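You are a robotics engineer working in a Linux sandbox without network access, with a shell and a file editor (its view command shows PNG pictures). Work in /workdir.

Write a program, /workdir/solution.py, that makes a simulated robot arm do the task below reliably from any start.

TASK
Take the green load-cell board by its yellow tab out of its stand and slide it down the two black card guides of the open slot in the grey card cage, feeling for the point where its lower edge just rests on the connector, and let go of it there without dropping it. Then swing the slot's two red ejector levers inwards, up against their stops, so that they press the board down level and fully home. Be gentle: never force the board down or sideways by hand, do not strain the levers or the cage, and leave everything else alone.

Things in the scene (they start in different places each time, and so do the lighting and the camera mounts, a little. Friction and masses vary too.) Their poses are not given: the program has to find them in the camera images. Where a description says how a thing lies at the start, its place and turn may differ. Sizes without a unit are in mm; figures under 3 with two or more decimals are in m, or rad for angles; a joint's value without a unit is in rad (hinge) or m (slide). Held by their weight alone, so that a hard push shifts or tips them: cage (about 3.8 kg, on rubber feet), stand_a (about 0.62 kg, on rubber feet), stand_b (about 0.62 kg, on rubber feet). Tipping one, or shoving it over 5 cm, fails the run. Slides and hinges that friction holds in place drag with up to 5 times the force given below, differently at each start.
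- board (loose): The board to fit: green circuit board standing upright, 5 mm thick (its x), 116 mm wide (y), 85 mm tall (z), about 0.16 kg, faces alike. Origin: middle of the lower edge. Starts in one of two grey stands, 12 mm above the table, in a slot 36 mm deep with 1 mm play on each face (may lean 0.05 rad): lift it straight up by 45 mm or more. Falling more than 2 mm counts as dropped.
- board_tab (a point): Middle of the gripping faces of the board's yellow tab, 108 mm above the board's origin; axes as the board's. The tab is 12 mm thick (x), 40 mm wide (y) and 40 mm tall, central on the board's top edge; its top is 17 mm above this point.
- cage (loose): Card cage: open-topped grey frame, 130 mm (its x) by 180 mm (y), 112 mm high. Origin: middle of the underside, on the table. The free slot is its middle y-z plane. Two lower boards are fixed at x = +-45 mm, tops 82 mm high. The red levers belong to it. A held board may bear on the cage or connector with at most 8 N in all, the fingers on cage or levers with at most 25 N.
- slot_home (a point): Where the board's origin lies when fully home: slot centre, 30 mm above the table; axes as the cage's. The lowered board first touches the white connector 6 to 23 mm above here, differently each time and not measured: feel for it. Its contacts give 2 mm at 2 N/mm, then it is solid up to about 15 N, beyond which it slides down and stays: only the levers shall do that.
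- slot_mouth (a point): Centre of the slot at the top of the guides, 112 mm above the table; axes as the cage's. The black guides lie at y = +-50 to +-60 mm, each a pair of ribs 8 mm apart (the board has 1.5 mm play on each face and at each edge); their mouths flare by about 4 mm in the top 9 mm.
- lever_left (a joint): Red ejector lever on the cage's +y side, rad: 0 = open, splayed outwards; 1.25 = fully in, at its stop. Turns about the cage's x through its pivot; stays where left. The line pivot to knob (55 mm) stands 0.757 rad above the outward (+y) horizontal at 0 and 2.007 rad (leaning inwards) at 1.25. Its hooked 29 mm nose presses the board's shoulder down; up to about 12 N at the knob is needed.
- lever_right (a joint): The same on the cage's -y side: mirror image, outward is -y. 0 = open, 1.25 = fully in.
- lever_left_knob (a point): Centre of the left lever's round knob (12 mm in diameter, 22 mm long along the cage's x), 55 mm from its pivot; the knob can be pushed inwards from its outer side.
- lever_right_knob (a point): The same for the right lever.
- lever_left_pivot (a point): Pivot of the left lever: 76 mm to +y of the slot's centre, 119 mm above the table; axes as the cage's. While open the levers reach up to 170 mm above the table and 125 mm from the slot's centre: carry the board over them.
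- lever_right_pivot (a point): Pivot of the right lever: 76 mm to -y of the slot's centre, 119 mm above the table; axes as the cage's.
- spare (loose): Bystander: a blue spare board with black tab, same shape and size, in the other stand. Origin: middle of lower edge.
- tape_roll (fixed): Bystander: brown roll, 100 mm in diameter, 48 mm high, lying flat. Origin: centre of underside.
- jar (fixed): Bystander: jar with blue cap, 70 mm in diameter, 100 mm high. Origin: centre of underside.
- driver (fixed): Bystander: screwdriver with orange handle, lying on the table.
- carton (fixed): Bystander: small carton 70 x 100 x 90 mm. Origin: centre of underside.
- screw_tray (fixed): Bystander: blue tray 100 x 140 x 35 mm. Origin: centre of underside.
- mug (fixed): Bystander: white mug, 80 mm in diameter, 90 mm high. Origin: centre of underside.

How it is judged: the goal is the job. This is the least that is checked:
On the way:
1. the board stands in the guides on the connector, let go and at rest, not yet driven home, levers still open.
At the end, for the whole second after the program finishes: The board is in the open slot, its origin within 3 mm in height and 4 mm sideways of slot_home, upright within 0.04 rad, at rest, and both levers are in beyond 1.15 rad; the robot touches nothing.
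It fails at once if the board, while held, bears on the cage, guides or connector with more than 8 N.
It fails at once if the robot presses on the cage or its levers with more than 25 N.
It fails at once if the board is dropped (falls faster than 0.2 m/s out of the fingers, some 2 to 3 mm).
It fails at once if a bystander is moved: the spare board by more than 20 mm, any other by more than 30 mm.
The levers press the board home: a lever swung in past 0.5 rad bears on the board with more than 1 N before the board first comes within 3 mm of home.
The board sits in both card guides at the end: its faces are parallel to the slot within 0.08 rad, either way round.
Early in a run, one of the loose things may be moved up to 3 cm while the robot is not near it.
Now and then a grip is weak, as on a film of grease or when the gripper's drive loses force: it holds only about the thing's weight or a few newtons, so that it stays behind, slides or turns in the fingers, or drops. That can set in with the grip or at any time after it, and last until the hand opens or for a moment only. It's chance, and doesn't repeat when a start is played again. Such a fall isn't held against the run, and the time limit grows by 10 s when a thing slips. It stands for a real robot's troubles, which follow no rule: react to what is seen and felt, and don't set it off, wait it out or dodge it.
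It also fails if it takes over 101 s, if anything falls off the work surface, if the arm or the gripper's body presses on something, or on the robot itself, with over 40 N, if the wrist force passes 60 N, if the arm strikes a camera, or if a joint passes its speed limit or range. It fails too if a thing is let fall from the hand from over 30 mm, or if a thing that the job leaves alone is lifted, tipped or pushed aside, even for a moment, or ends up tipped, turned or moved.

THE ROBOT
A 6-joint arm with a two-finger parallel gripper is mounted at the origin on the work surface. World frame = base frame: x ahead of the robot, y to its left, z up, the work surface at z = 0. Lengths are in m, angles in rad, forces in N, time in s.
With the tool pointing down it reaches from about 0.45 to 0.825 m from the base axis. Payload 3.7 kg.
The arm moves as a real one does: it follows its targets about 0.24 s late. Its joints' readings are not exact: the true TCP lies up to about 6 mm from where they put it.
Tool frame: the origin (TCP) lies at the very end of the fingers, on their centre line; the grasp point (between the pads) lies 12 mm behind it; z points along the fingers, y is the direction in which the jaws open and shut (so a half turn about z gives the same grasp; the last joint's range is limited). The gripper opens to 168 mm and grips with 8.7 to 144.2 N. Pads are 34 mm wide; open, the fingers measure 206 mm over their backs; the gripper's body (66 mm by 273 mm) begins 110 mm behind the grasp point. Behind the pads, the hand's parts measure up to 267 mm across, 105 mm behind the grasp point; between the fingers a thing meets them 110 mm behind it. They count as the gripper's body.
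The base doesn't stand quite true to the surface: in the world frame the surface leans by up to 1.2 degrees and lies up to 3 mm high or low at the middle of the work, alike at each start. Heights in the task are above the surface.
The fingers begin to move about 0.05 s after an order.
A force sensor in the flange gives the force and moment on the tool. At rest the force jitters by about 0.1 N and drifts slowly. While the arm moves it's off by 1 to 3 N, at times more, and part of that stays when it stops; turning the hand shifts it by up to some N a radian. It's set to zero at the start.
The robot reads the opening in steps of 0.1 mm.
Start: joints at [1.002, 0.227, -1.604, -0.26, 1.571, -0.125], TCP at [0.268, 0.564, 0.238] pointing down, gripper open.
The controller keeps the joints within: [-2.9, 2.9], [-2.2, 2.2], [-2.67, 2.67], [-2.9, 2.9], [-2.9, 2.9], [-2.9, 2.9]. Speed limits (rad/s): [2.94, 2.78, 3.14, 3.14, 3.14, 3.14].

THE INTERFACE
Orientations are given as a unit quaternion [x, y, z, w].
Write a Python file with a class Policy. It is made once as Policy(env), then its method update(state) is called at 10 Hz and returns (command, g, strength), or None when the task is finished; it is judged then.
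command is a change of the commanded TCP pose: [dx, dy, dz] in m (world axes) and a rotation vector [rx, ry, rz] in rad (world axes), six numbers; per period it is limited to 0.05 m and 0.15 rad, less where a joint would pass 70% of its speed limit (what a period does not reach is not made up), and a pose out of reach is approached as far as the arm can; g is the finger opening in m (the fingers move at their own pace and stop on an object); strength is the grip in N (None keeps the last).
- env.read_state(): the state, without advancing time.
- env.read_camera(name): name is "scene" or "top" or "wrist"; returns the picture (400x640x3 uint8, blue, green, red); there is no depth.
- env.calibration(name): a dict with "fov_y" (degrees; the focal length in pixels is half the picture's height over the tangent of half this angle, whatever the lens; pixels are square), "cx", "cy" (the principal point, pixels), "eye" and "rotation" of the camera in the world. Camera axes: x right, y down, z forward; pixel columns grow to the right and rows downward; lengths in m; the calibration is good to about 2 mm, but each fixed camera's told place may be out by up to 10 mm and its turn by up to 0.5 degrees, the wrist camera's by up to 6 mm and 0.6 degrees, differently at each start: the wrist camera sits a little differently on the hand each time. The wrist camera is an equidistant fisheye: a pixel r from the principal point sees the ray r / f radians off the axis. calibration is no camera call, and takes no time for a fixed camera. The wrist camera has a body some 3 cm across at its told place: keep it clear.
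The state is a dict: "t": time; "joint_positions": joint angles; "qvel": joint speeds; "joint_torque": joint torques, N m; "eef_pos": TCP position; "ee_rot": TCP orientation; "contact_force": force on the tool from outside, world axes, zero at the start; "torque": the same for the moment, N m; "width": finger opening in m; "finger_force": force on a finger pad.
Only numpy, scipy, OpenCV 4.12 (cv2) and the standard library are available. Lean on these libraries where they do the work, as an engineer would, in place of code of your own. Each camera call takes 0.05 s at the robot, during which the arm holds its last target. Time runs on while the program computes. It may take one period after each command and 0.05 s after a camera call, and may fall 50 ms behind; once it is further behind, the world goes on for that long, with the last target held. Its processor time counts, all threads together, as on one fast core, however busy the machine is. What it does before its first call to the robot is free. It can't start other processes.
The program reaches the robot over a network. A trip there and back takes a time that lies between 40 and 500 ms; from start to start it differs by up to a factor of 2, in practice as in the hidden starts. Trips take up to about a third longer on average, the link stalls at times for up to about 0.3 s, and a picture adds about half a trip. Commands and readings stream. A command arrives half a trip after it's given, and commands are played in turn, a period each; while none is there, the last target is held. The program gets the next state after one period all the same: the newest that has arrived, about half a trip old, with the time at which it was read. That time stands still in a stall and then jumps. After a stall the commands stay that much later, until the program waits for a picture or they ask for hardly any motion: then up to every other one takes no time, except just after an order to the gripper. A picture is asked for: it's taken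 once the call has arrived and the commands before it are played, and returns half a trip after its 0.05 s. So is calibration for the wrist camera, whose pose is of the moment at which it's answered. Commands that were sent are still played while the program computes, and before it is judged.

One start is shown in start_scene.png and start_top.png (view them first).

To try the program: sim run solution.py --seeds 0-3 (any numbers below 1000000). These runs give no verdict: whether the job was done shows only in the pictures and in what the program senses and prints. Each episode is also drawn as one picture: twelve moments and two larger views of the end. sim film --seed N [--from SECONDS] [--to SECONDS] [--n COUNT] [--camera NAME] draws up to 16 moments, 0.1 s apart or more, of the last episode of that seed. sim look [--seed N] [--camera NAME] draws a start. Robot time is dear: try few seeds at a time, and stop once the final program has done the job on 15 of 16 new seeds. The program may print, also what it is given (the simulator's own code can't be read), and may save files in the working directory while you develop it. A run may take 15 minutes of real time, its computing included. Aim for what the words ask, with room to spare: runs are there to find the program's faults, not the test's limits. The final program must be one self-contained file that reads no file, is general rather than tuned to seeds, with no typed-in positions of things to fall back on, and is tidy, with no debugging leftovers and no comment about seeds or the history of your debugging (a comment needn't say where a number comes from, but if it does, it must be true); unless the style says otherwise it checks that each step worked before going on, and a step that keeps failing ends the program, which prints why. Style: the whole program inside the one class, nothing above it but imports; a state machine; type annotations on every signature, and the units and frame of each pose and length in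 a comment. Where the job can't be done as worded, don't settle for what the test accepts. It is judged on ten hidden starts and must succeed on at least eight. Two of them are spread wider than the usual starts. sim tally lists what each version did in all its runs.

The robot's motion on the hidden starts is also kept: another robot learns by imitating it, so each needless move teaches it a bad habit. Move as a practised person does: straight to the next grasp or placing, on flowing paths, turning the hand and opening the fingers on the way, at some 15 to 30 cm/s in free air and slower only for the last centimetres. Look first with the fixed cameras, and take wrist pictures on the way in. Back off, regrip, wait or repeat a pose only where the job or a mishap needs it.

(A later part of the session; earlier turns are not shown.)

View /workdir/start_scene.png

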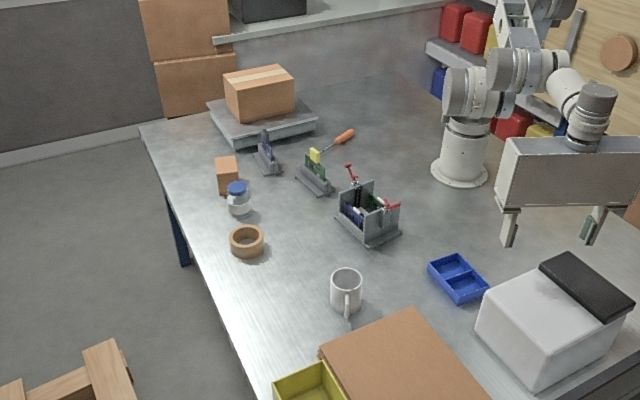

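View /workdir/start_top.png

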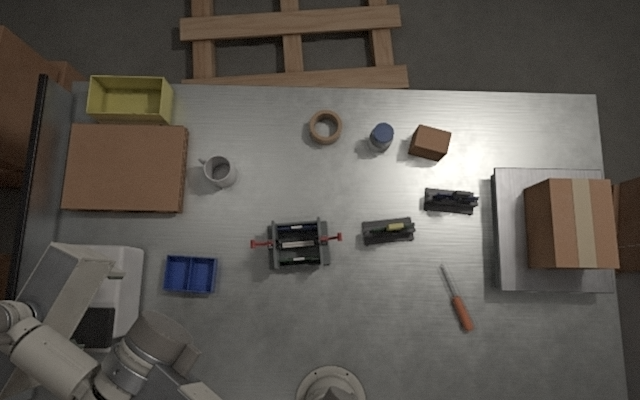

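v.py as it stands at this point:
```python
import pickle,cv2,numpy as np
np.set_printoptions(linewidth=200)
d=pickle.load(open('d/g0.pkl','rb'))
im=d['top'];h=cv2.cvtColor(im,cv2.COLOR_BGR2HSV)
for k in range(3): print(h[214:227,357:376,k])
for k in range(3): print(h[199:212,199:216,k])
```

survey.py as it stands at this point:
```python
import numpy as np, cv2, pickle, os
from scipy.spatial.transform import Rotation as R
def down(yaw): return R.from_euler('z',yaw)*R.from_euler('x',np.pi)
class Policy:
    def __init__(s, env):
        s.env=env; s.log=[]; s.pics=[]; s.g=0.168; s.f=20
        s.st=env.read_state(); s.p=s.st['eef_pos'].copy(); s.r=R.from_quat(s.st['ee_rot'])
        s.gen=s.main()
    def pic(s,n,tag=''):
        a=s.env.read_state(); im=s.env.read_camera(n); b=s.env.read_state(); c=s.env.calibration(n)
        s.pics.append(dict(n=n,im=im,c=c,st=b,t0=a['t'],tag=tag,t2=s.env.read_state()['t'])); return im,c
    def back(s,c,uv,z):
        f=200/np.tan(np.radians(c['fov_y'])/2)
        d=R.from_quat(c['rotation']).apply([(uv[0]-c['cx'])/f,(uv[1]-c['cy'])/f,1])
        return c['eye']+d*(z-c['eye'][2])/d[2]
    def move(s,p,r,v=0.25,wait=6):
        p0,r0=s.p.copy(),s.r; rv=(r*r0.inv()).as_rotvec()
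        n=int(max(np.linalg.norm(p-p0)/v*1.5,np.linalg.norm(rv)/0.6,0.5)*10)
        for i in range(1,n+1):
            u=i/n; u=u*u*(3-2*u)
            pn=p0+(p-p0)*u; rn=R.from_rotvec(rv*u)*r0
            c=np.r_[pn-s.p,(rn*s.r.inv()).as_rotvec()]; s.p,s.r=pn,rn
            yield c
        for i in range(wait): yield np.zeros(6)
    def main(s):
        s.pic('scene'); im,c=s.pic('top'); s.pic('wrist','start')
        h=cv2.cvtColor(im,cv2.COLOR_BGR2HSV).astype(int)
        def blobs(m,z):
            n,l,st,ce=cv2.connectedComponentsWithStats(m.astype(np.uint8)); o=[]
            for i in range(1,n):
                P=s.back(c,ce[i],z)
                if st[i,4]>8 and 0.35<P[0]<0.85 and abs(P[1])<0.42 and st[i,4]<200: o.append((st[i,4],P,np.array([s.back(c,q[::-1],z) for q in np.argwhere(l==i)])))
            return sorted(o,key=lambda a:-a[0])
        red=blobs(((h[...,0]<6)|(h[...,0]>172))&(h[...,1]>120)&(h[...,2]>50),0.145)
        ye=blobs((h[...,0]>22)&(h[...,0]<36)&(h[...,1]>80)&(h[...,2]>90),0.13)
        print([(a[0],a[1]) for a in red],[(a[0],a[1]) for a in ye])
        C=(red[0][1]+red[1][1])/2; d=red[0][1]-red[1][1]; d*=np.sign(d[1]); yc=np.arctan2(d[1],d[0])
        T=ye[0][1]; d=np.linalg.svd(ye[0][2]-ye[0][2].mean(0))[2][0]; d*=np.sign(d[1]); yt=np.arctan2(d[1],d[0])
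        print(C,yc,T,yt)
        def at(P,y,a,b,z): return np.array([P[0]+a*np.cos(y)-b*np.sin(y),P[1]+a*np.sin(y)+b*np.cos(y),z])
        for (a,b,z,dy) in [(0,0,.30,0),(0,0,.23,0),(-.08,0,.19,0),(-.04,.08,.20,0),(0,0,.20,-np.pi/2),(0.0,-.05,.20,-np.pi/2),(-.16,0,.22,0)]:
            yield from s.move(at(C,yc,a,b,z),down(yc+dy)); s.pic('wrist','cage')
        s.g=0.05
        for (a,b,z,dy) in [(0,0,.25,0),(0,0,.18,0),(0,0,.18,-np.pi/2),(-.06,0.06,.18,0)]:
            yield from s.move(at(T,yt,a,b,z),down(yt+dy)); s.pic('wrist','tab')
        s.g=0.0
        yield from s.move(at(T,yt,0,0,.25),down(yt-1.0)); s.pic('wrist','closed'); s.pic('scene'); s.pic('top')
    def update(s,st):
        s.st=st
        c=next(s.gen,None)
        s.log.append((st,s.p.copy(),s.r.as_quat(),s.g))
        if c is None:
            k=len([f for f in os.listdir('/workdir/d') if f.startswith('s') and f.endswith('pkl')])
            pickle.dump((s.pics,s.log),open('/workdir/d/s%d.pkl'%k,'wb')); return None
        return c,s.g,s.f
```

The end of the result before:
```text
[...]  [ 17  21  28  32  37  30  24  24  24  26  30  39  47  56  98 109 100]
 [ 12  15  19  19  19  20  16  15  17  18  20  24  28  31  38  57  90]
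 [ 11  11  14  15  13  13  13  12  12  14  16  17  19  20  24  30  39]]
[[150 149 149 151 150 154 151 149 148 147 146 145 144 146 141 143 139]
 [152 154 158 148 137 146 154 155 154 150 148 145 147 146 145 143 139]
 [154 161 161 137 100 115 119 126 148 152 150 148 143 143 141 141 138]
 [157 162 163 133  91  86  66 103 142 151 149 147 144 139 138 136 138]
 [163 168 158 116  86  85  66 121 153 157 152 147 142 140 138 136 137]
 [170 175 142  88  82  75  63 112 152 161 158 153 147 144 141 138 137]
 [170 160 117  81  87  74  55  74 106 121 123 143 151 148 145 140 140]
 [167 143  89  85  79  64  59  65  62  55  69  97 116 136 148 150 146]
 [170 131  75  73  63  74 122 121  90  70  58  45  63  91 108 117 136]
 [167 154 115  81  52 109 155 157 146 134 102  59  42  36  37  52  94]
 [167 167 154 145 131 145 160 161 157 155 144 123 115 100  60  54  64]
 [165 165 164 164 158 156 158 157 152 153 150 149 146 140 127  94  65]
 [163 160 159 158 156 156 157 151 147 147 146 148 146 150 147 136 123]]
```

```bash
cd /workdir; sed -i 's/(h\[...,1\]>120)&(h\[...,2\]>50)/(h[...,1]>70)\&(h[...,2]>35)/; s/(h\[...,1\]>80)&(h\[...,2\]>90)/(h[...,1]>50)\&(h[...,2]>90)/' survey.py
sim run survey.py --seeds 0; cat > v.py <<'E'
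import pickle,cv2,numpy as np
P,L=pickle.load(open('d/s0.pkl','rb'))
W=[p['im'] for p in P if p['n']=='wrist'][1:]
cv2.imwrite('d/v0.png',np.vstack([np.hstack(W[i:i+3]) for i in range(0,12,3)]))
for p in P: print(p['n'],p['t0'],p['st']['t'],p['t2'])
E
python3 v.py
```

View /workdir/d/v0.png

```text
seed 0: ran (32.62 s, 0.1 s of it while the program computed)
  peaks (forces smoothed over 0.04 s; joint_speed as a share of its limit): {'wrist_N': 2.18, 'joint_speed': 0.41}
  printed:
    [(np.int32(114), array([0.46510594, 0.13433348, 0.145     ])), (np.int32(70), array([0.52246629, 0.32171466, 0.145     ]))] [(np.int32(91), array([ 0.49453753, -0.09430182,  0.13      ]))]
    [0.49378611 0.22802407 0.145     ] 1.273738142154492 [ 0.49453753 -0.09430182  0.13      ] 2.036241987850432
seed 0 drawn, picture: /workdir/pics/film_4_0.png
1 run
scene 0.0 0.175 0.175
top 0.175 0.4167 0.4167
wrist 0.4167 0.6333 0.775
wrist 3.775 4.0083 4.1333
wrist 5.225 5.4583 5.5833
wrist 6.6833 6.9 7.025
wrist 8.125 8.35 8.4667
wrist 11.6833 11.9167 12.025
wrist 13.125 13.3667 13.4833
wrist 16.6833 16.9667 17.0833
wrist 18.875 19.1167 19.2333
wrist 20.325 20.575 20.675
wrist 23.875 24.3583 24.4833
wrist 27.6833 27.9917 28.1167
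wrist 30.15 30.6083 30.725
scene 30.725 30.9333 30.9333
top 30.9333 31.15 31.15
```

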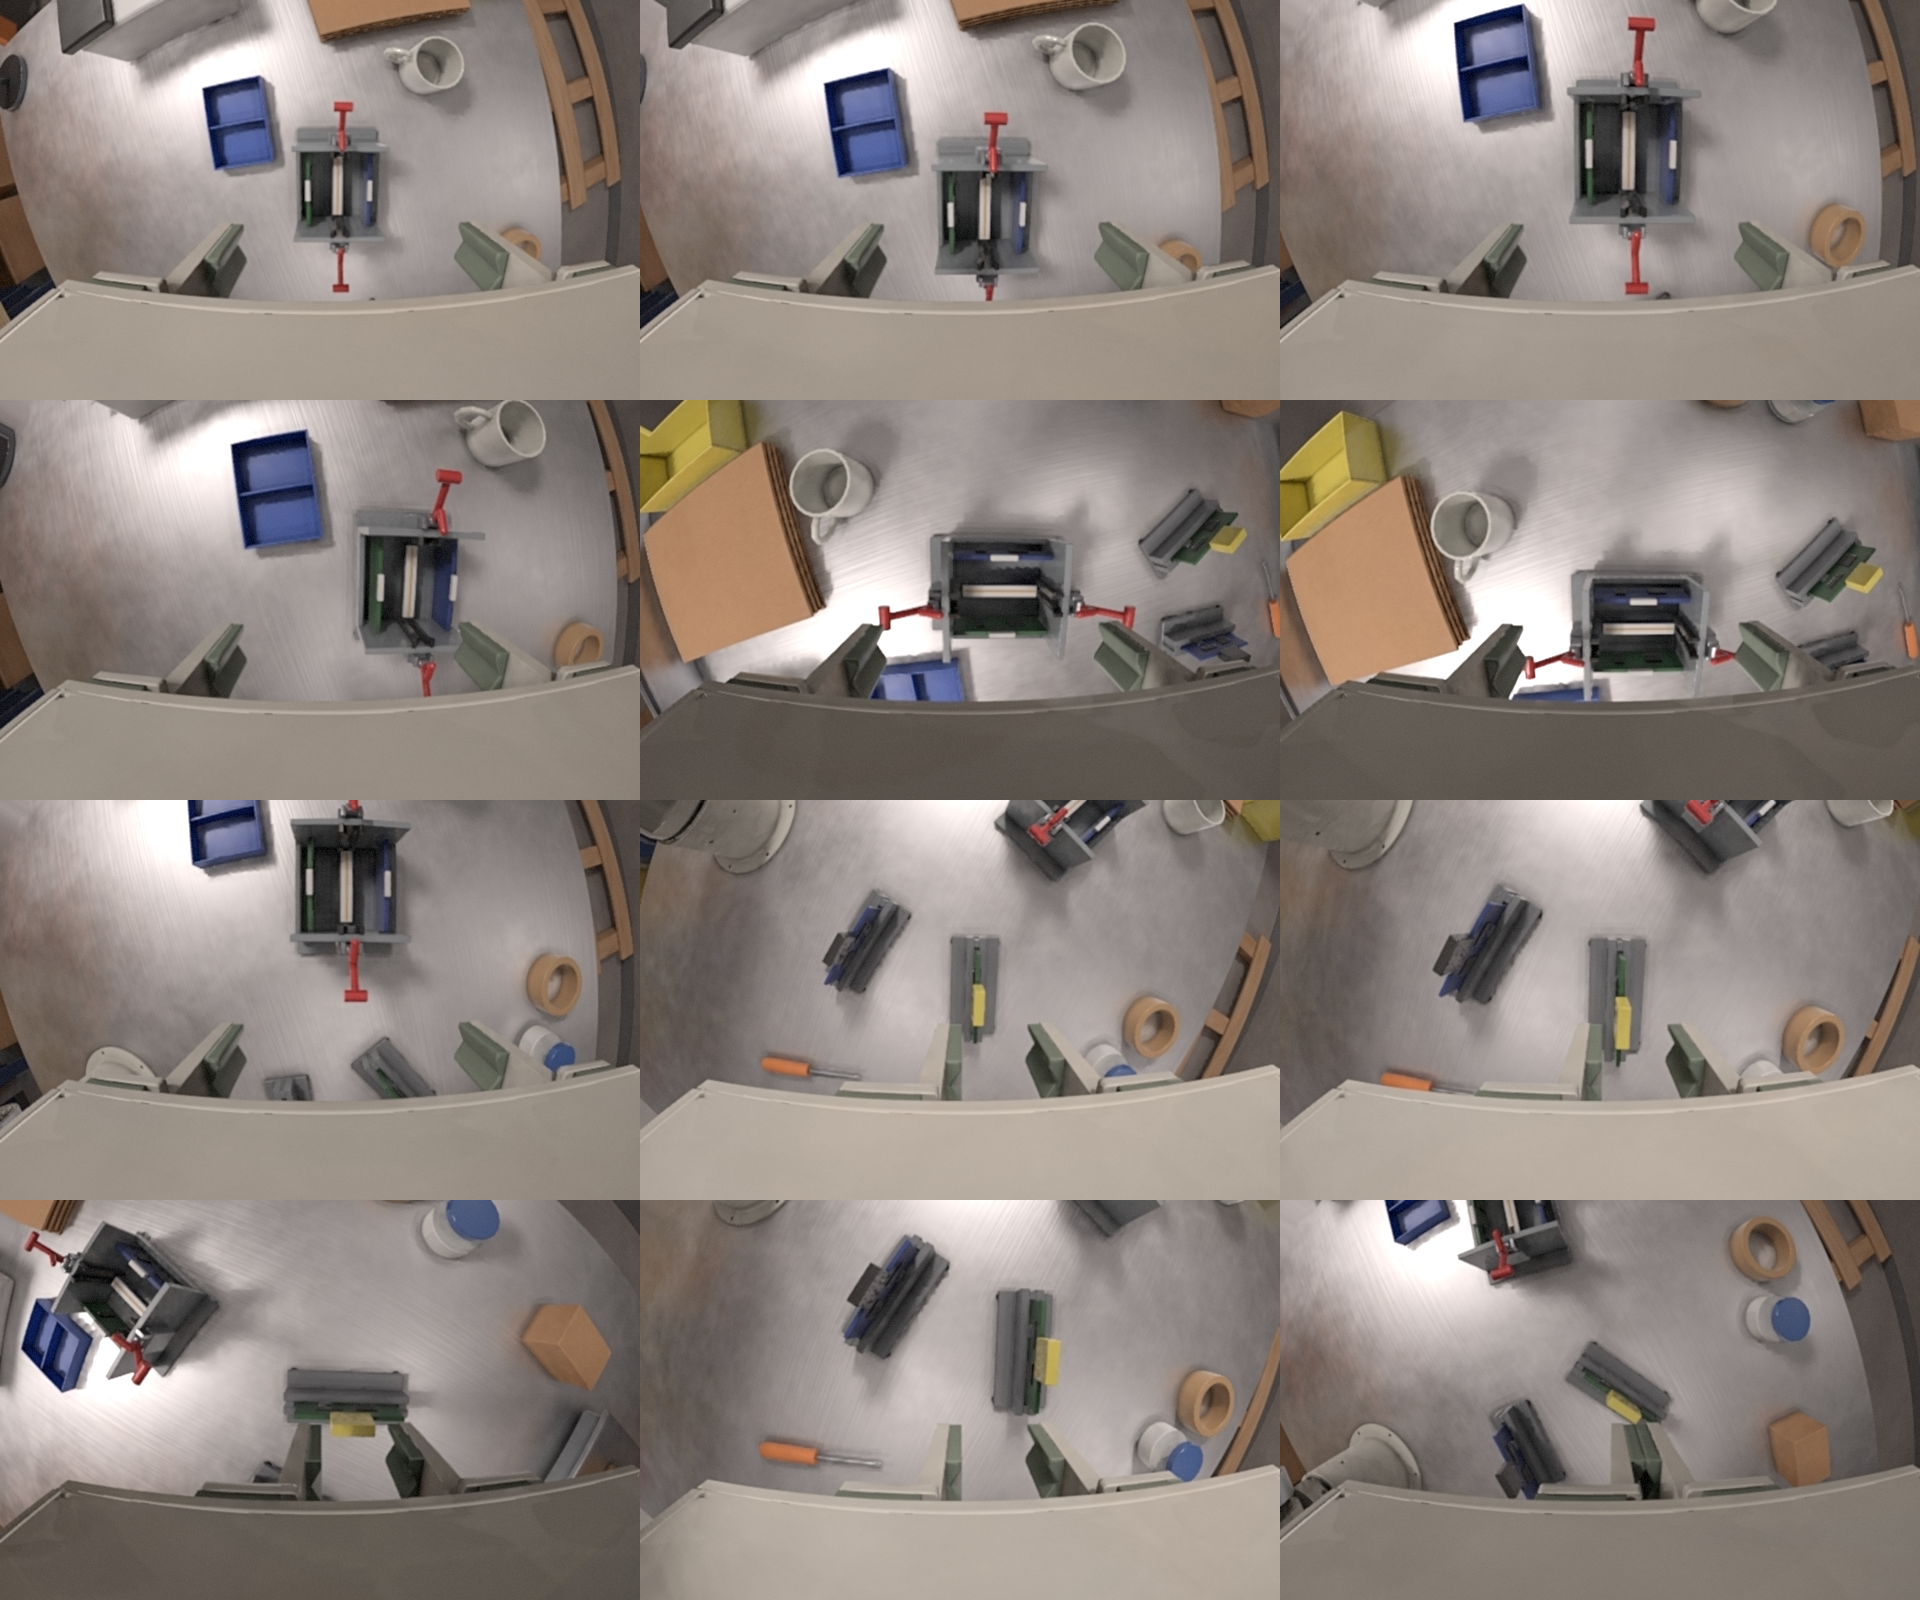

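```bash
cd /workdir; cat > v.py <<'E'
import pickle,cv2,numpy as np
P,L=pickle.load(open('d/s0.pkl','rb'))
W=[p['im'] for p in P if p['n']=='wrist'][1:]
def z(i,x,y,w,h,s): return cv2.resize(W[i][y:y+h,x:x+w],None,fx=s,fy=s,interpolation=cv2.INTER_CUBIC)
cv2.imwrite('d/v0.png',np.vstack([np.hstack([z(2,275,5,160,300,4),z(3,340,5,160,300,4),z(6,275,5,160,300,4)]),np.hstack([z(4,230,120,280,160,4),z(9,250,150,200,160,4)])]))
cv2.imwrite('d/v1.png',np.vstack([np.hstack([z(8,280,120,160,200,4),z(10,290,80,160,200,4),z(11,280,120,160,200,4)]),np.hstack([z(6,140,200,120,110,8),z(6,430,200,120,110,8)])]))
from scipy.spatial.transform import Rotation as R
for p in P:
    if p['n']=='wrist':
        r=R.from_quat(p['st']['ee_rot']); print(r.inv().apply(p['c']['eye']-p['st']['eef_pos']).round(5),(r.inv()*R.from_quat(p['c']['rotation'])).as_quat().round(5),p['st']['width'])
np.set_printoptions(precision=2,suppress=True,linewidth=200)
for st,p,q,g in L[:75]: print(round(st['t'],2),st['eef_pos']*1e3,(p-st['eef_pos'])*1e3,st['contact_force'],st['torque'])
for st,p,q,g in L[165:200]: print(round(st['t'],2),g,st['width'])
E
python3 v.py; python3 -c "import matplotlib"
```

View /workdir/d/v0.png

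View /workdir/d/v1.png

```text
[ 0.08674 -0.02092 -0.22038] [-0.09117 -0.09222  0.70094  0.70134] 0.168021
[ 0.08667 -0.0208  -0.2204 ] [-0.09116 -0.09222  0.701    0.70127] 0.168021
[ 0.08673 -0.02091 -0.22016] [-0.09113 -0.09236  0.70092  0.70134] 0.168021
[ 0.0865  -0.02083 -0.2204 ] [-0.09117 -0.0922   0.70107  0.7012 ] 0.168021
[ 0.08689 -0.02121 -0.2205 ] [-0.09122 -0.0921   0.70079  0.70149] 0.168021
[ 0.08675 -0.0209  -0.22037] [ 0.09116  0.09225 -0.70097 -0.7013 ] 0.168021
[ 0.08687 -0.02085 -0.22025] [ 0.09125  0.09228 -0.70099 -0.70126] 0.168021
[ 0.08672 -0.02091 -0.22038] [-0.09116 -0.09223  0.70093  0.70134] 0.168021
[ 0.0866  -0.02096 -0.22036] [-0.09113 -0.09226  0.70094  0.70133] 0.04998
[ 0.08674 -0.02092 -0.2202 ] [-0.09103 -0.09229  0.70093  0.70135] 0.04998
[ 0.08673 -0.0209  -0.22038] [-0.09115 -0.09224  0.70096  0.70131] 0.04998
[ 0.08671 -0.02092 -0.2204 ] [-0.09119 -0.09224  0.70091  0.70136] 0.04998
[ 0.08685 -0.02092 -0.22047] [-0.09116 -0.09218  0.70105  0.70123] 0.000441
0.0 [268.12 564.1  237.98] [ 1.14 -1.7   0.31] [0. 0. 0.] [-0. -0.  0.]
0.87 [268.09 564.09 237.96] [ 4.47 -6.61  1.24] [-0.02 -0.06 -0.17] [-0.01  0.01  0.  ]
0.97 [268.1  564.11 237.99] [  9.72 -14.46   2.66] [-0.08 -0.24  0.08] [-0.01  0.    0.  ]
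1.06 [268.13 564.1  238.13] [ 16.71 -24.9    4.44] [-0.35  0.22 -0.38] [0.01 0.02 0.01]
1.18 [269.09 562.83 238.69] [ 24.33 -36.42   6.25] [-0.5   0.37 -0.2 ] [0.08 0.06 0.  ]
1.27 [271.47 559.42 239.23] [ 31.91 -47.83   8.45] [-0.95  1.11 -0.36] [0.08 0.08 0.01]
1.38 [276.42 552.39 240.63] [ 38.09 -57.38  10.1 ] [-0.99  2.1  -1.39] [ 0.09  0.07 -0.  ]
1.47 [282.22 543.99 242.32] [ 44.41 -67.02  11.74] [-0.6   1.01 -0.53] [ 0.08  0.05 -0.  ]
1.57 [290.08 532.63 244.64] [ 49.44 -74.87  12.97] [-1.66  1.16 -0.33] [ 0.06  0.07 -0.  ]
1.67 [299.31 519.16 247.28] [ 53.69 -81.48  14.03] [-0.18  0.62 -0.33] [ 0.09  0.06 -0.  ]
1.77 [309.78 503.83 250.24] [ 57.1  -86.81  14.88] [-1.12  2.64 -1.33] [0.06 0.05 0.  ]
1.88 [322.3  485.43 253.79] [ 58.66 -89.37  15.2 ] [-0.36  0.79 -0.28] [ 0.04  0.05 -0.01]
1.98 [334.78 467.04 257.29] [ 60.24 -91.94  15.56] [-0.69 -0.09 -0.19] [ 0.05  0.04 -0.  ]
2.07 [346.78 449.3  260.66] [ 62.12 -94.86  16.01] [-0.56 -0.14 -0.92] [0.03 0.05 0.01]
2.17 [361.54 427.49 264.81] [ 60.85 -93.13  15.56] [-2.16  0.81 -0.18] [ 0.02  0.04 -0.  ]
2.27 [374.27 408.6  268.35] [ 61.01 -93.44  15.57] [-1.13  1.4   0.77] [0.01 0.05 0.  ]
2.37 [388.26 387.81 272.21] [ 59.13 -90.69  15.04] [-1.61  0.61 -0.89] [-0.01  0.03 -0.  ]
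2.48 [403.24 365.38 276.35] [ 55.28 -84.85  13.96] [-1.56  0.93 -0.38] [-0.02  0.03  0.  ]
2.57 [415.48 346.68 279.4 ] [ 53.   -80.98  13.65] [-0.38  0.16  0.97] [-0.  0.  0.]
2.67 [429.07 325.17 282.4 ] [ 48.   -72.26  13.  ] [-0.43  0.81 -0.91] [-0.03  0.04 -0.01]
2.77 [440.39 308.15 285.49] [ 43.7  -65.68  11.84] [ 0.57  2.22 -1.57] [-0.02  0.02  0.  ]
2.88 [452.81 289.4  288.91] [ 36.53 -54.77   9.87] [-0.22 -0.46 -0.23] [-0.03  0.01 -0.  ]
2.97 [462.3  274.97 291.81] [ 30.34 -45.25   7.88] [-0.24  0.75  0.63] [-0.04  0.02 -0.  ]
3.06 [470.82 262.1  294.66] [ 22.97 -34.08   5.34] [-0.01  0.22  1.04] [-0.04 -0.01  0.  ]
3.17 [479.25 249.24 297.06] [ 14.54 -21.22   2.94] [-1.2  -0.13 -0.9 ] [-0.07 -0.01  0.01]
3.27 [485.85 239.66 298.67] [  7.93 -11.63   1.33] [-0.47 -0.08  0.68] [-0.07  0.01 -0.  ]
3.38 [489.92 233.96 299.42] [ 3.86 -5.94  0.58] [-1.17 -0.73 -0.43] [-0.07 -0.    0.  ]
3.48 [492.09 230.95 299.83] [ 1.7  -2.93  0.17] [-1.1   0.49 -0.14] [-0.04  0.04  0.  ]
3.56 [492.9  229.91 300.12] [ 0.88 -1.88 -0.12] [-1.24  0.29 -0.27] [-0.01  0.06  0.  ]
3.67 [493.34 229.38 300.37] [ 0.45 -1.36 -0.37] [-1.35  0.58 -0.54] [0.   0.06 0.  ]
3.77 [493.57 229.06 300.47] [ 0.21 -1.03 -7.75] [-1.36  0.6  -0.43] [0.   0.05 0.01]
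4.23 [493.96 228.47 300.49] [ -0.18  -0.44 -25.13] [-1.24  0.68 -0.35] [ 0.01  0.06 -0.  ]
4.33 [493.99 228.45 300.5 ] [ -0.2   -0.42 -45.86] [-1.43  0.75 -0.54] [ 0.02  0.06 -0.  ]
4.42 [494.45 228.56 300.08] [ -0.67  -0.53 -62.8 ] [-1.67  1.    0.98] [0.   0.06 0.01]
4.53 [495.14 228.74 293.67] [ -1.35  -0.72 -63.67] [-0.46  0.99  2.08] [-0.01  0.04  0.01]
4.63 [494.96 228.71 278.76] [ -1.18  -0.68 -48.76] [-0.16  0.56  0.62] [-0.    0.06  0.  ]
4.73 [494.65 228.61 262.05] [ -0.86  -0.58 -32.05] [-0.07 -0.45  0.97] [-0.    0.03  0.  ]
4.83 [493.94 228.42 246.52] [ -0.16  -0.39 -16.52] [-0.64  0.07 -1.55] [-0.01  0.03  0.  ]
4.92 [493.37 228.23 237.06] [ 0.42 -0.2  -7.06] [-0.7   0.48 -1.15] [ 0.    0.05 -0.  ]
5.02 [493.67 228.3  233.27] [ 0.12 -0.28 -3.27] [-0.95 -0.14 -0.73] [-0.    0.06  0.  ]
5.13 [494.25 228.51 232.32] [-0.47 -0.49 -2.32] [-1.42 -0.12  0.1 ] [-0.01  0.04  0.  ]
5.22 [494.36 228.53 231.96] [-3.01 -8.46 -6.12] [-1.01 -0.17  0.49] [-0.01  0.06  0.02]
5.68 [494.05 228.46 230.62] [ -8.51 -27.36 -14.7 ] [-0.81  0.04  0.53] [-0.02  0.05  0.01]
5.78 [494.03 228.4  230.54] [-15.42 -49.94 -26.46] [-0.86  0.11  0.93] [ 0.03  0.05 -0.  ]
5.88 [493.5  226.84 228.92] [-20.7  -67.36 -34.76] [0.02 1.2  1.37] [ 0.15 -0.02 -0.  ]
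5.98 [490.77 218.82 223.79] [-20.4  -67.3  -33.79] [0.29 2.75 1.41] [0.19 0.   0.  ]
6.08 [486.63 204.62 216.78] [-16.26 -53.09 -26.78] [-0.48  2.8   0.03] [ 0.15  0.01 -0.01]
6.17 [482.37 189.58 209.53] [-12.   -38.05 -19.53] [-1.42  0.09  1.16] [ 0.02  0.02 -0.01]
6.28 [476.81 170.75 200.48] [ -6.44 -19.22 -10.48] [-2.38 -0.87 -0.53] [-0.15  0.08 -0.  ]
6.38 [473.4  159.35 195.09] [-3.03 -7.82 -5.09] [-0.64 -1.25 -1.04] [-0.19  0.11 -0.  ]
6.48 [471.99 154.53 192.56] [-1.62 -3.01 -2.56] [-1.43 -0.26  0.06] [-0.08  0.06  0.  ]
6.58 [471.21 153.47 191.22] [-0.85 -1.94 -1.22] [-1.11  0.33  0.06] [ 0.    0.07 -0.  ]
6.68 [470.75 153.1  190.57] [-7.12  4.84  0.47] [-0.4   0.67  0.14] [ 0.03  0.05 -0.  ]
7.12 [470.59 152.06 190.51] [-23.03  21.17   3.01] [-1.03  0.91  0.05] [ 0.02  0.06 -0.  ]
7.22 [470.57 152.   190.5 ] [-42.19  39.49   5.98] [-0.98  1.06  0.01] [0.03 0.04 0.  ]
7.31 [469.78 152.56 190.6 ] [-57.47  54.22   8.36] [ 0.28 -0.23 -0.16] [-0.09 -0.06  0.  ]
7.42 [464.31 157.27 190.92] [-58.73  55.92   9.08] [ 0.05 -1.46 -0.19] [-0.22 -0.14  0.01]
7.52 [452.99 168.18 192.49] [-47.41  45.01   7.51] [ 0.8  -1.06 -0.81] [-0.14 -0.09 -0.  ]
7.62 [436.9  184.79 196.18] [-31.32  28.4    3.82] [-1.29  0.36 -1.54] [0.   0.04 0.  ]
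7.72 [422.8  199.17 199.56] [-17.22  14.02   0.44] [-2.63  2.04 -0.85] [0.13 0.18 0.01]
7.82 [413.96 207.83 201.37] [-8.37  5.36 -1.37] [-1.73  1.85  0.19] [0.13 0.21 0.02]
7.92 [409.28 211.61 201.26] [-3.69  1.58 -1.26] [-1.19  1.94  0.66] [0.07 0.11 0.01]
8.03 [407.29 212.33 200.17] [-1.71  0.86 -0.17] [-0.68  0.09 -0.4 ] [ 0.    0.06 -0.  ]
8.12 [406.6  212.46 199.75] [-0.64  0.8   0.25] [-0.54  0.27  0.06] [-0.01  0.03  0.01]
8.57 [405.87 213.51 200.46] [ 1.19 -0.07 -0.46] [-0.62 -0.15  0.1 ] [-0.01  0.04  0.  ]
8.68 [405.83 213.57 200.48] [ 3.    0.17 -0.48] [-0.7  -0.14  0.  ] [-0.01  0.04  0.01]
8.78 [405.82 213.57 200.47] [ 5.38  0.57 -0.47] [ 0.08 -0.11 -0.04] [-0.02  0.03  0.01]
8.88 [405.8  213.53 200.37] [ 8.31  1.09 -0.37] [-0.8  -0.11 -0.27] [-0.01  0.05  0.01]
8.98 [406.39 213.72 200.12] [11.11  1.48 -0.12] [-1.24 -0.62  0.51] [-0.02  0.07  0.01]
9.08 [408.03 214.24 200.25] [13.29  1.6  -0.25] [-1.87 -0.72  0.41] [-0.03  0.06  0.02]
9.18 [410.07 214.76 200.27] [15.42  1.78 -0.27] [-0.8  -0.27  0.26] [-0.02  0.05  0.01]
9.28 [412.59 215.21 200.22] [17.39  2.09 -0.22] [-0.47 -0.23  0.12] [-0.01  0.05  0.01]
9.38 [415.67 215.76 200.23] [19.02  2.33 -0.23] [-0.52 -0.14  0.05] [-0.01  0.04  0.01]
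9.45 [417.98 216.11 200.22] [21.61  2.8  -0.22] [-0.28  0.01  0.59] [-0.02  0.03  0.02]
9.58 [423.14 216.97 200.19] [21.47  2.78 -0.19] [ 0.42 -0.21  0.1 ] [-0.02  0.03  0.01]
20.13 0.05 0.04998
20.23 0.05 0.04998
20.32 0.05 0.04998
20.77 0.05 0.04998
20.88 0.05 0.04998
20.98 0.05 0.04998
21.07 0.05 0.04998
21.18 0.05 0.04998
21.28 0.05 0.04998
21.38 0.05 0.04998
21.48 0.05 0.04998
21.58 0.05 0.04998
21.66 0.05 0.04998
21.78 0.05 0.04998
21.88 0.05 0.04998
21.98 0.05 0.04998
22.07 0.05 0.04998
22.15 0.05 0.04998
22.15 0.05 0.04998
22.38 0.05 0.04998
22.48 0.05 0.04998
22.57 0.05 0.04998
22.68 0.05 0.04998
22.78 0.05 0.04998
22.87 0.05 0.04998
22.98 0.05 0.04998
23.07 0.05 0.04998
23.18 0.05 0.04998
23.27 0.05 0.04998
23.38 0.05 0.04998
23.48 0.05 0.04998
23.57 0.05 0.04998
23.68 0.05 0.04998
23.77 0.05 0.04998
23.88 0.05 0.04998
Traceback (most recent call last):
  File "<string>", line 1, in <module>
    import matplotlib
ModuleNotFoundError: No module named 'matplotlib'
```

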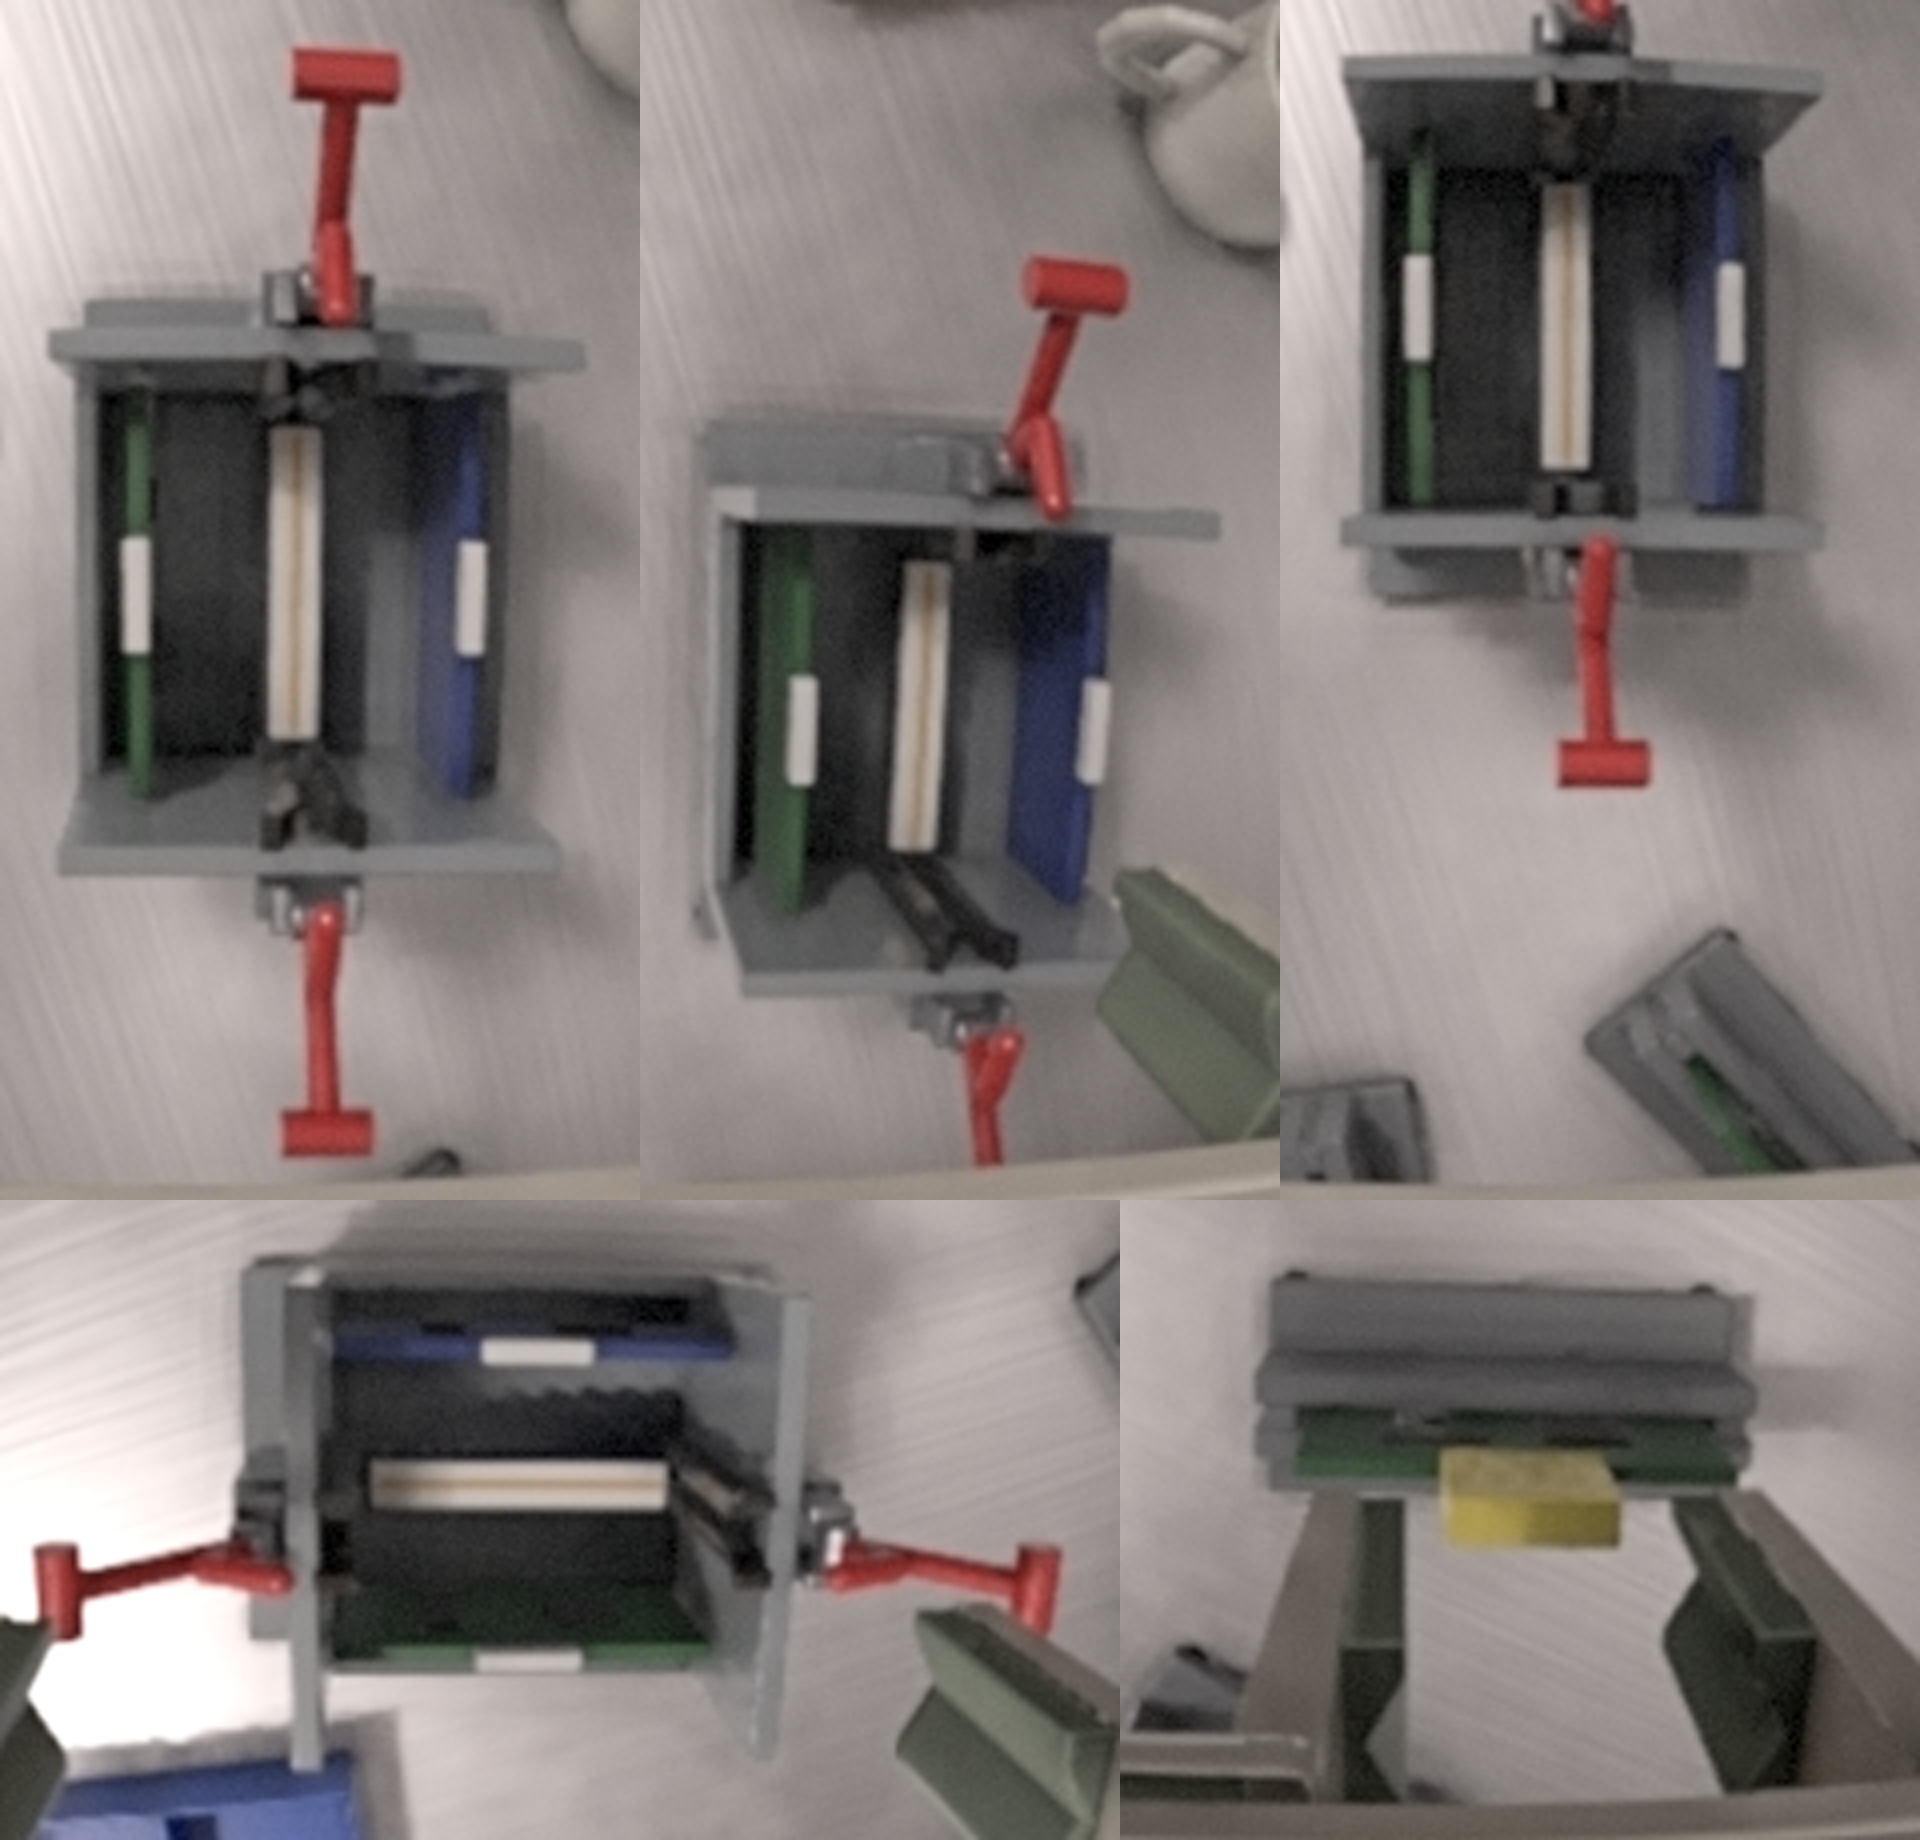

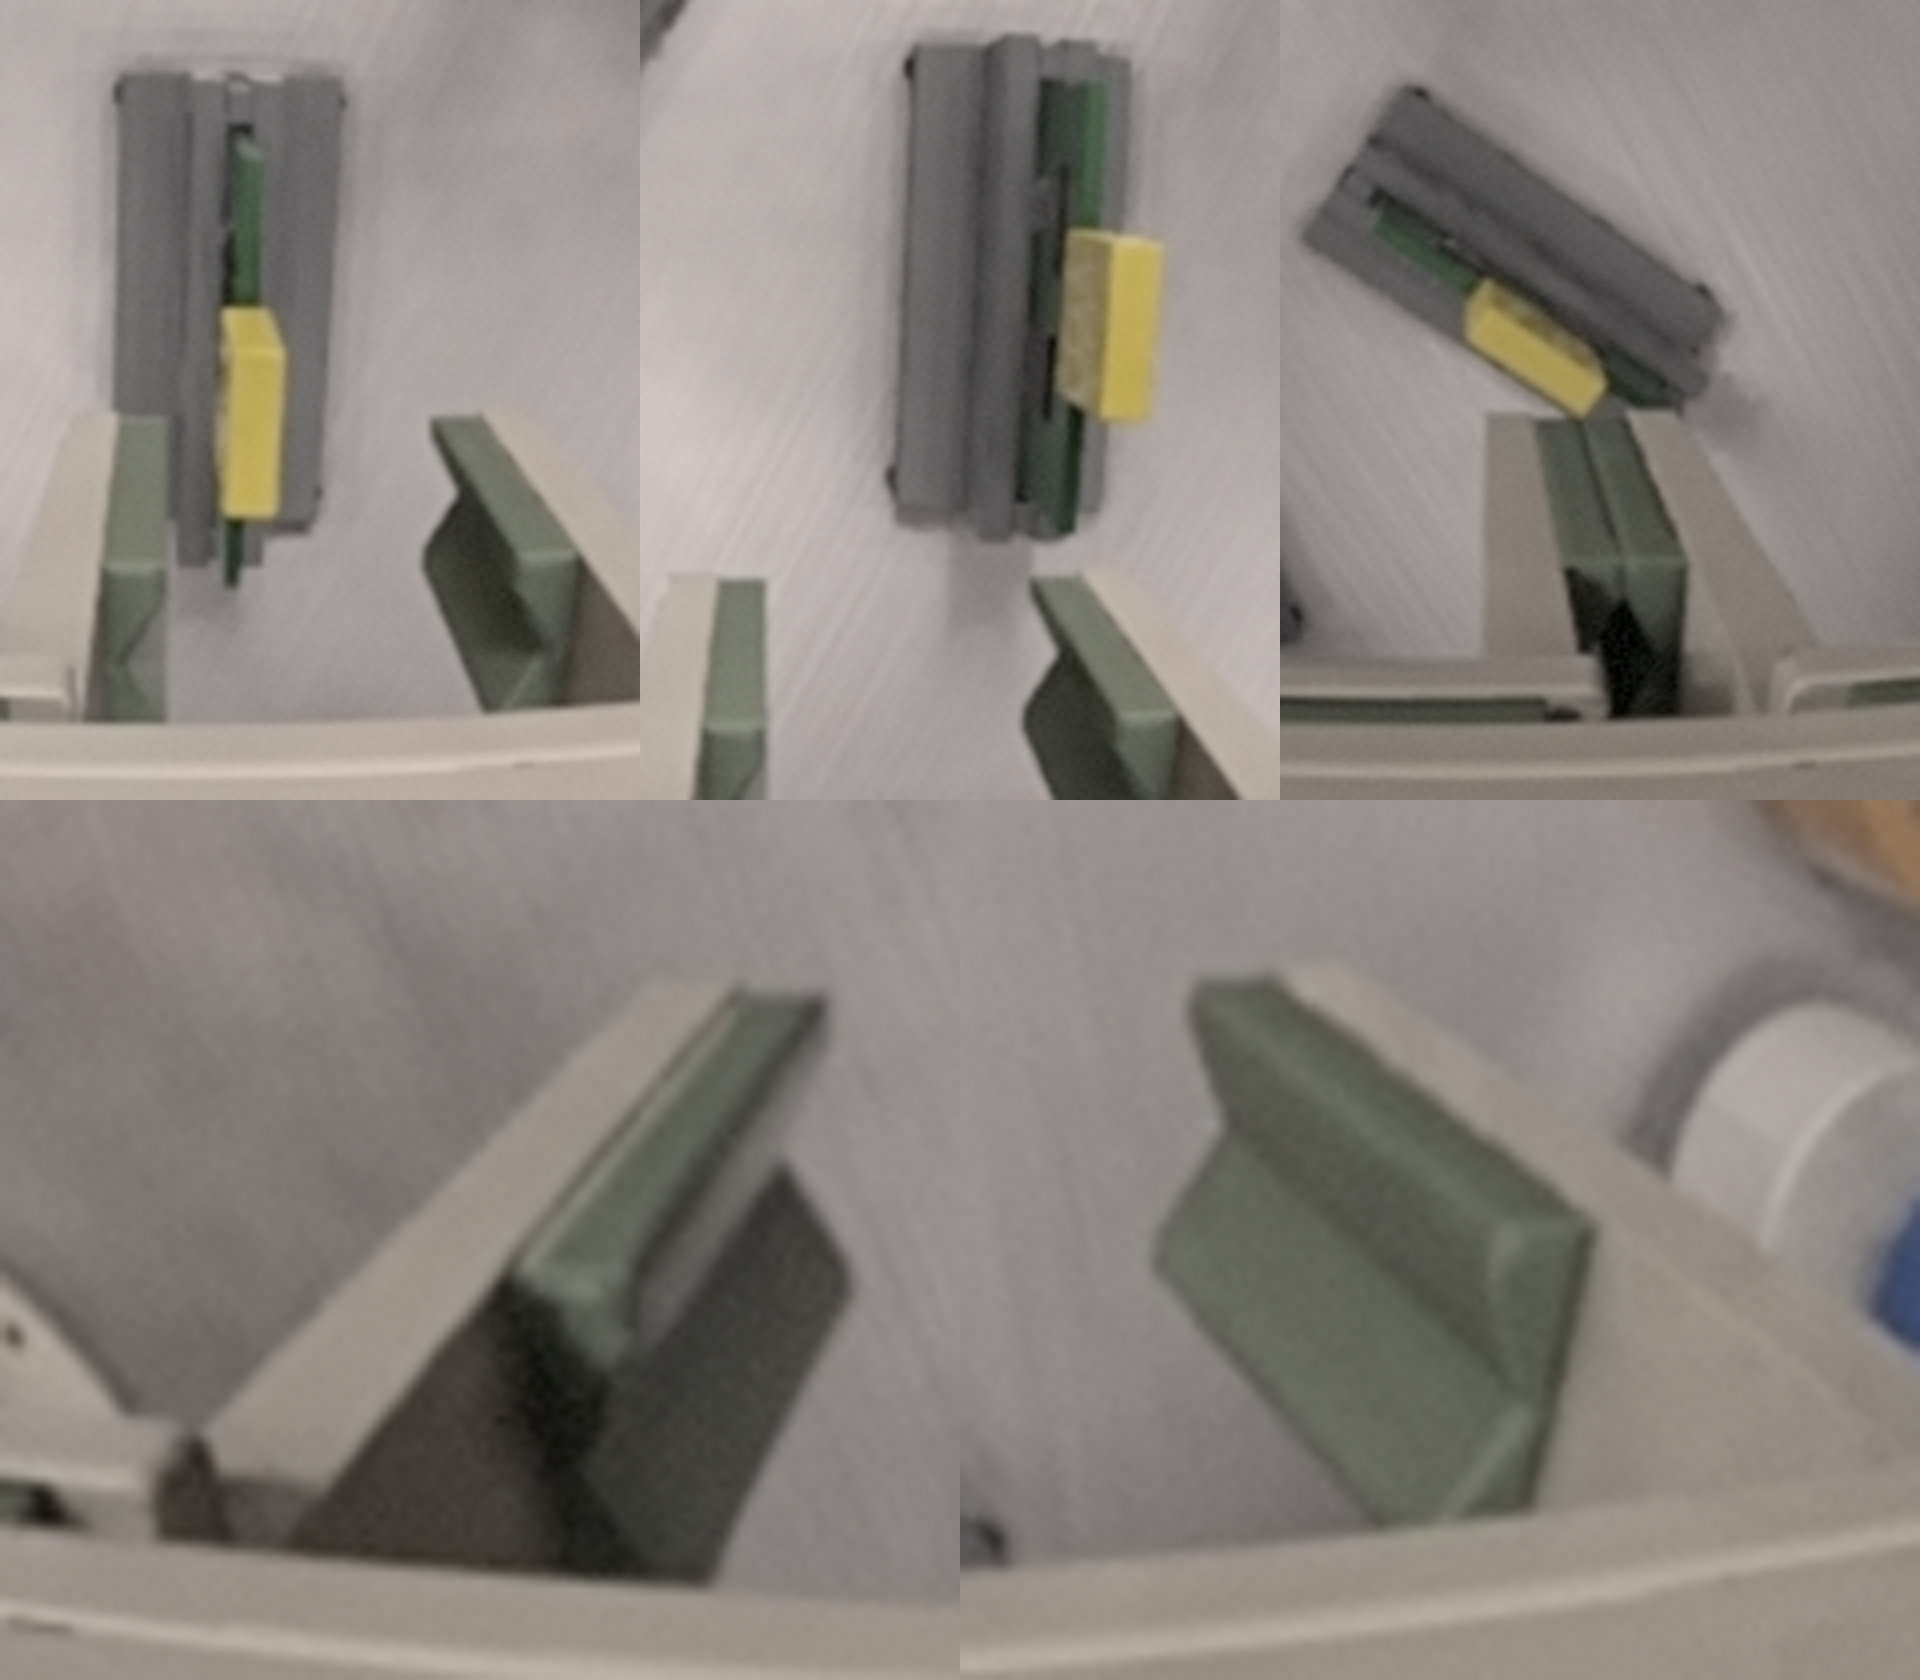

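```bash
cd /workdir; cat > tri.py <<'E'
import pickle,cv2,numpy as np
from scipy.spatial.transform import Rotation as R
from scipy.optimize import least_squares
np.set_printoptions(precision=2,suppress=True,linewidth=200)
P,L=pickle.load(open('d/s0.pkl','rb'))
W=[p for p in P if p['n']=='wrist'][1:]
c=W[0]['c'];f=200/np.tan(np.radians(c['fov_y'])/2);C=np.array([c['cx'],c['cy']])
MT=np.array([0.08673,-0.02091,-0.22038]);MR=R.from_quat([-0.09116,-0.09223,0.70093,0.70134])
def proj(X):
    r=np.hypot(X[...,0],X[...,1]);return C+X[...,:2]*(f*np.arctan2(r,X[...,2])/r)[...,None]
O={2:(275,5,0,0),3:(340,5,640,0),6:(275,5,1280,0),4:(230,120,0,1200)}
def px(v,x,y): o=O[v];return np.array([o[0]+(x-o[2]+.5)/4-.5,o[1]+(y-o[3]+.5)/4-.5])
pts={'knobL':{2:(346,75),3:(1076,286),4:(58,1590)},'knobR':{2:(327,1133),6:(1604,764),4:(1037,1588)},
'hb':{2:(472,598),3:(1096,731),6:(1731,315),4:(538,1353)},'hg':{2:(136,595),3:(803,730),6:(1418,307),4:(529,1661)},
'conn+':{2:(296,428),3:(928,562),6:(1567,185),4:(372,1485)},'conn-':{2:(293,738),3:(913,851),6:(1565,468),4:(668,1485)},
'wLi+':{2:(583,369),3:(1220,537),6:(1822,92),4:(320,1289)},'wLo+':{2:(583,342),3:(1220,511),6:(1822,68),4:(288,1289)},
'wLo-':{2:(50,329),3:(712,488),6:(1343,58),4:(291,1768)},
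'wRo-':{2:(59,872),3:(742,995),6:(1343,545),4:(773,1760)},'wRo+':{2:(560,873),6:(1824,549),4:(810,1298)},
'noseL':{2:(339,308),3:(1057,505),4:(277,1580)},'noseR':{2:(326,918),3:(1008,1045),6:(1601,550),4:(845,1577)},
'elbowL':{2:(333,232),3:(1040,425),4:(205,1568)},
'base++':{3:(1085,425),4:(243,1265)},'base-+':{2:(85,300),3:(705,430),4:(250,1638)}}
K=list(pts)
def res(x):
    mt=MT+x[:3];mr=MR*R.from_rotvec(x[3:6]);o=[x[:3]/.003,x[3:6]/.005]
    for i,k in enumerate(K):
        for v,q in pts[k].items():
            s=W[v]['st'];X=mr.inv().apply(R.from_quat(s['ee_rot']).inv().apply(x[6+3*i:9+3*i]-s['eef_pos'])-mt)
            o.append((proj(X)-px(v,*q))/.4)
    return np.concatenate(o)
r=least_squares(res,np.r_[np.zeros(6),np.tile([.49,.23,.1],len(K))],loss='soft_l1',x_scale=.001)
print(r.x[:6]*1e3,np.std(r.fun)*.4)
X=dict(zip(K,r.x[6:].reshape(-1,3)));m=(X['knobL']+X['knobR'])/2;d=X['knobL']-X['knobR'];yaw=np.arctan2(d[1],d[0])-np.pi/2
print(m,yaw)
for k in K: print(k,R.from_euler('z',-yaw).apply(X[k]-m*[1,1,0])*1e3)
# fingers: rays onto the plane x=17
def on(u,v,x=.017):
    d=np.array([u,v])-C;a=np.linalg.norm(d)/f;ray=(MR*R.from_rotvec(r.x[3:6])).apply(np.r_[d/np.linalg.norm(d)*np.sin(a),np.cos(a)]);e=MT+r.x[:3]
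    return (e+ray*(x-e[0])/ray[0])*1e3
for n,(x,y) in dict(Lin=(167,417),Lmid=(116,416),Lout=(74,413),Ltopin=(165,567),Ltopmid=(104,567),Rin=(431,418),Rmid=(482,415),Rout=(520,412),Rtopin=(520,556),Rtopmid=(578,555)).items(): print(n,on(280+(x+.5)/4-.5,120+(y+.5)/4-.5))
for n,(x,y) in dict(Lin=(828,995),Lmid=(742,990),Lout=(660,982),Ltopmid=(512,1275),Lbase=(205,1435),Lbasein=(330,1485)).items(): print(n,on(140+(x+.5)/8-.5,200+(y-800+.5)/8-.5))
for n,(x,y) in dict(Rin=(1190,982),Rmid=(1275,975),Rout=(1345,965),Rtopmid=(1598,1215)).items(): print(n,on(430+(x-960+.5)/8-.5,200+(y-800+.5)/8-.5))
E
python3 tri.py
```

```text
[ 2.28 -1.36 -0.    7.6   2.46  4.75] 1.0102751277485449
[0.49 0.21 0.16] -0.30102930986433885
knobL [  0.   115.78 159.76]
knobR [   0.   -115.78  162.18]
hb [44.24 -0.72 81.53]
hg [-46.08  -0.69  82.39]
conn+ [-1.12 45.22 45.95]
conn- [ -1.11 -47.42  47.3 ]
wLi+ [ 63.54  59.6  114.95]
wLo+ [ 63.61  66.6  114.6 ]
wLo- [-66.09  67.1  110.18]
wRo- [-64.91 -67.74 114.03]
wRo+ [ 63.74 -67.39 115.48]
noseL [ -0.41  66.56 150.53]
noseR [ -0.53 -67.3  149.89]
elbowL [ -0.7   85.05 139.46]
base++ [65.81 89.79 10.64]
base-+ [-66.69  89.2    2.89]
Lin [ 17.   -24.52  -6.02]
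Lmid [ 17.   -33.86  -5.37]
Lout [ 17.   -41.72  -3.6 ]
Ltopin [ 17.   -24.27 -69.45]
Ltopmid [ 17.   -32.47 -69.46]
Rin [17.   23.9  -7.91]
Rmid [17.   33.91 -6.62]
Rout [17.   41.69 -5.23]
Rtopin [ 17.    24.83 -68.29]
Rtopmid [ 17.    33.26 -68.75]
Lin [ 17.   -82.9   -6.63]
Lmid [ 17.   -91.73  -5.4 ]
Lout [  17.   -100.72   -3.26]
Ltopmid [ 17.   -90.65 -69.62]
Lbase [  17.   -102.62  -95.74]
Lbasein [  17.    -91.31 -100.5 ]
Rin [17.   81.54 -6.95]
Rmid [17.   91.76 -5.48]
Rout [ 17.   101.23  -2.92]
Rtopmid [ 17.    92.28 -66.59]
```

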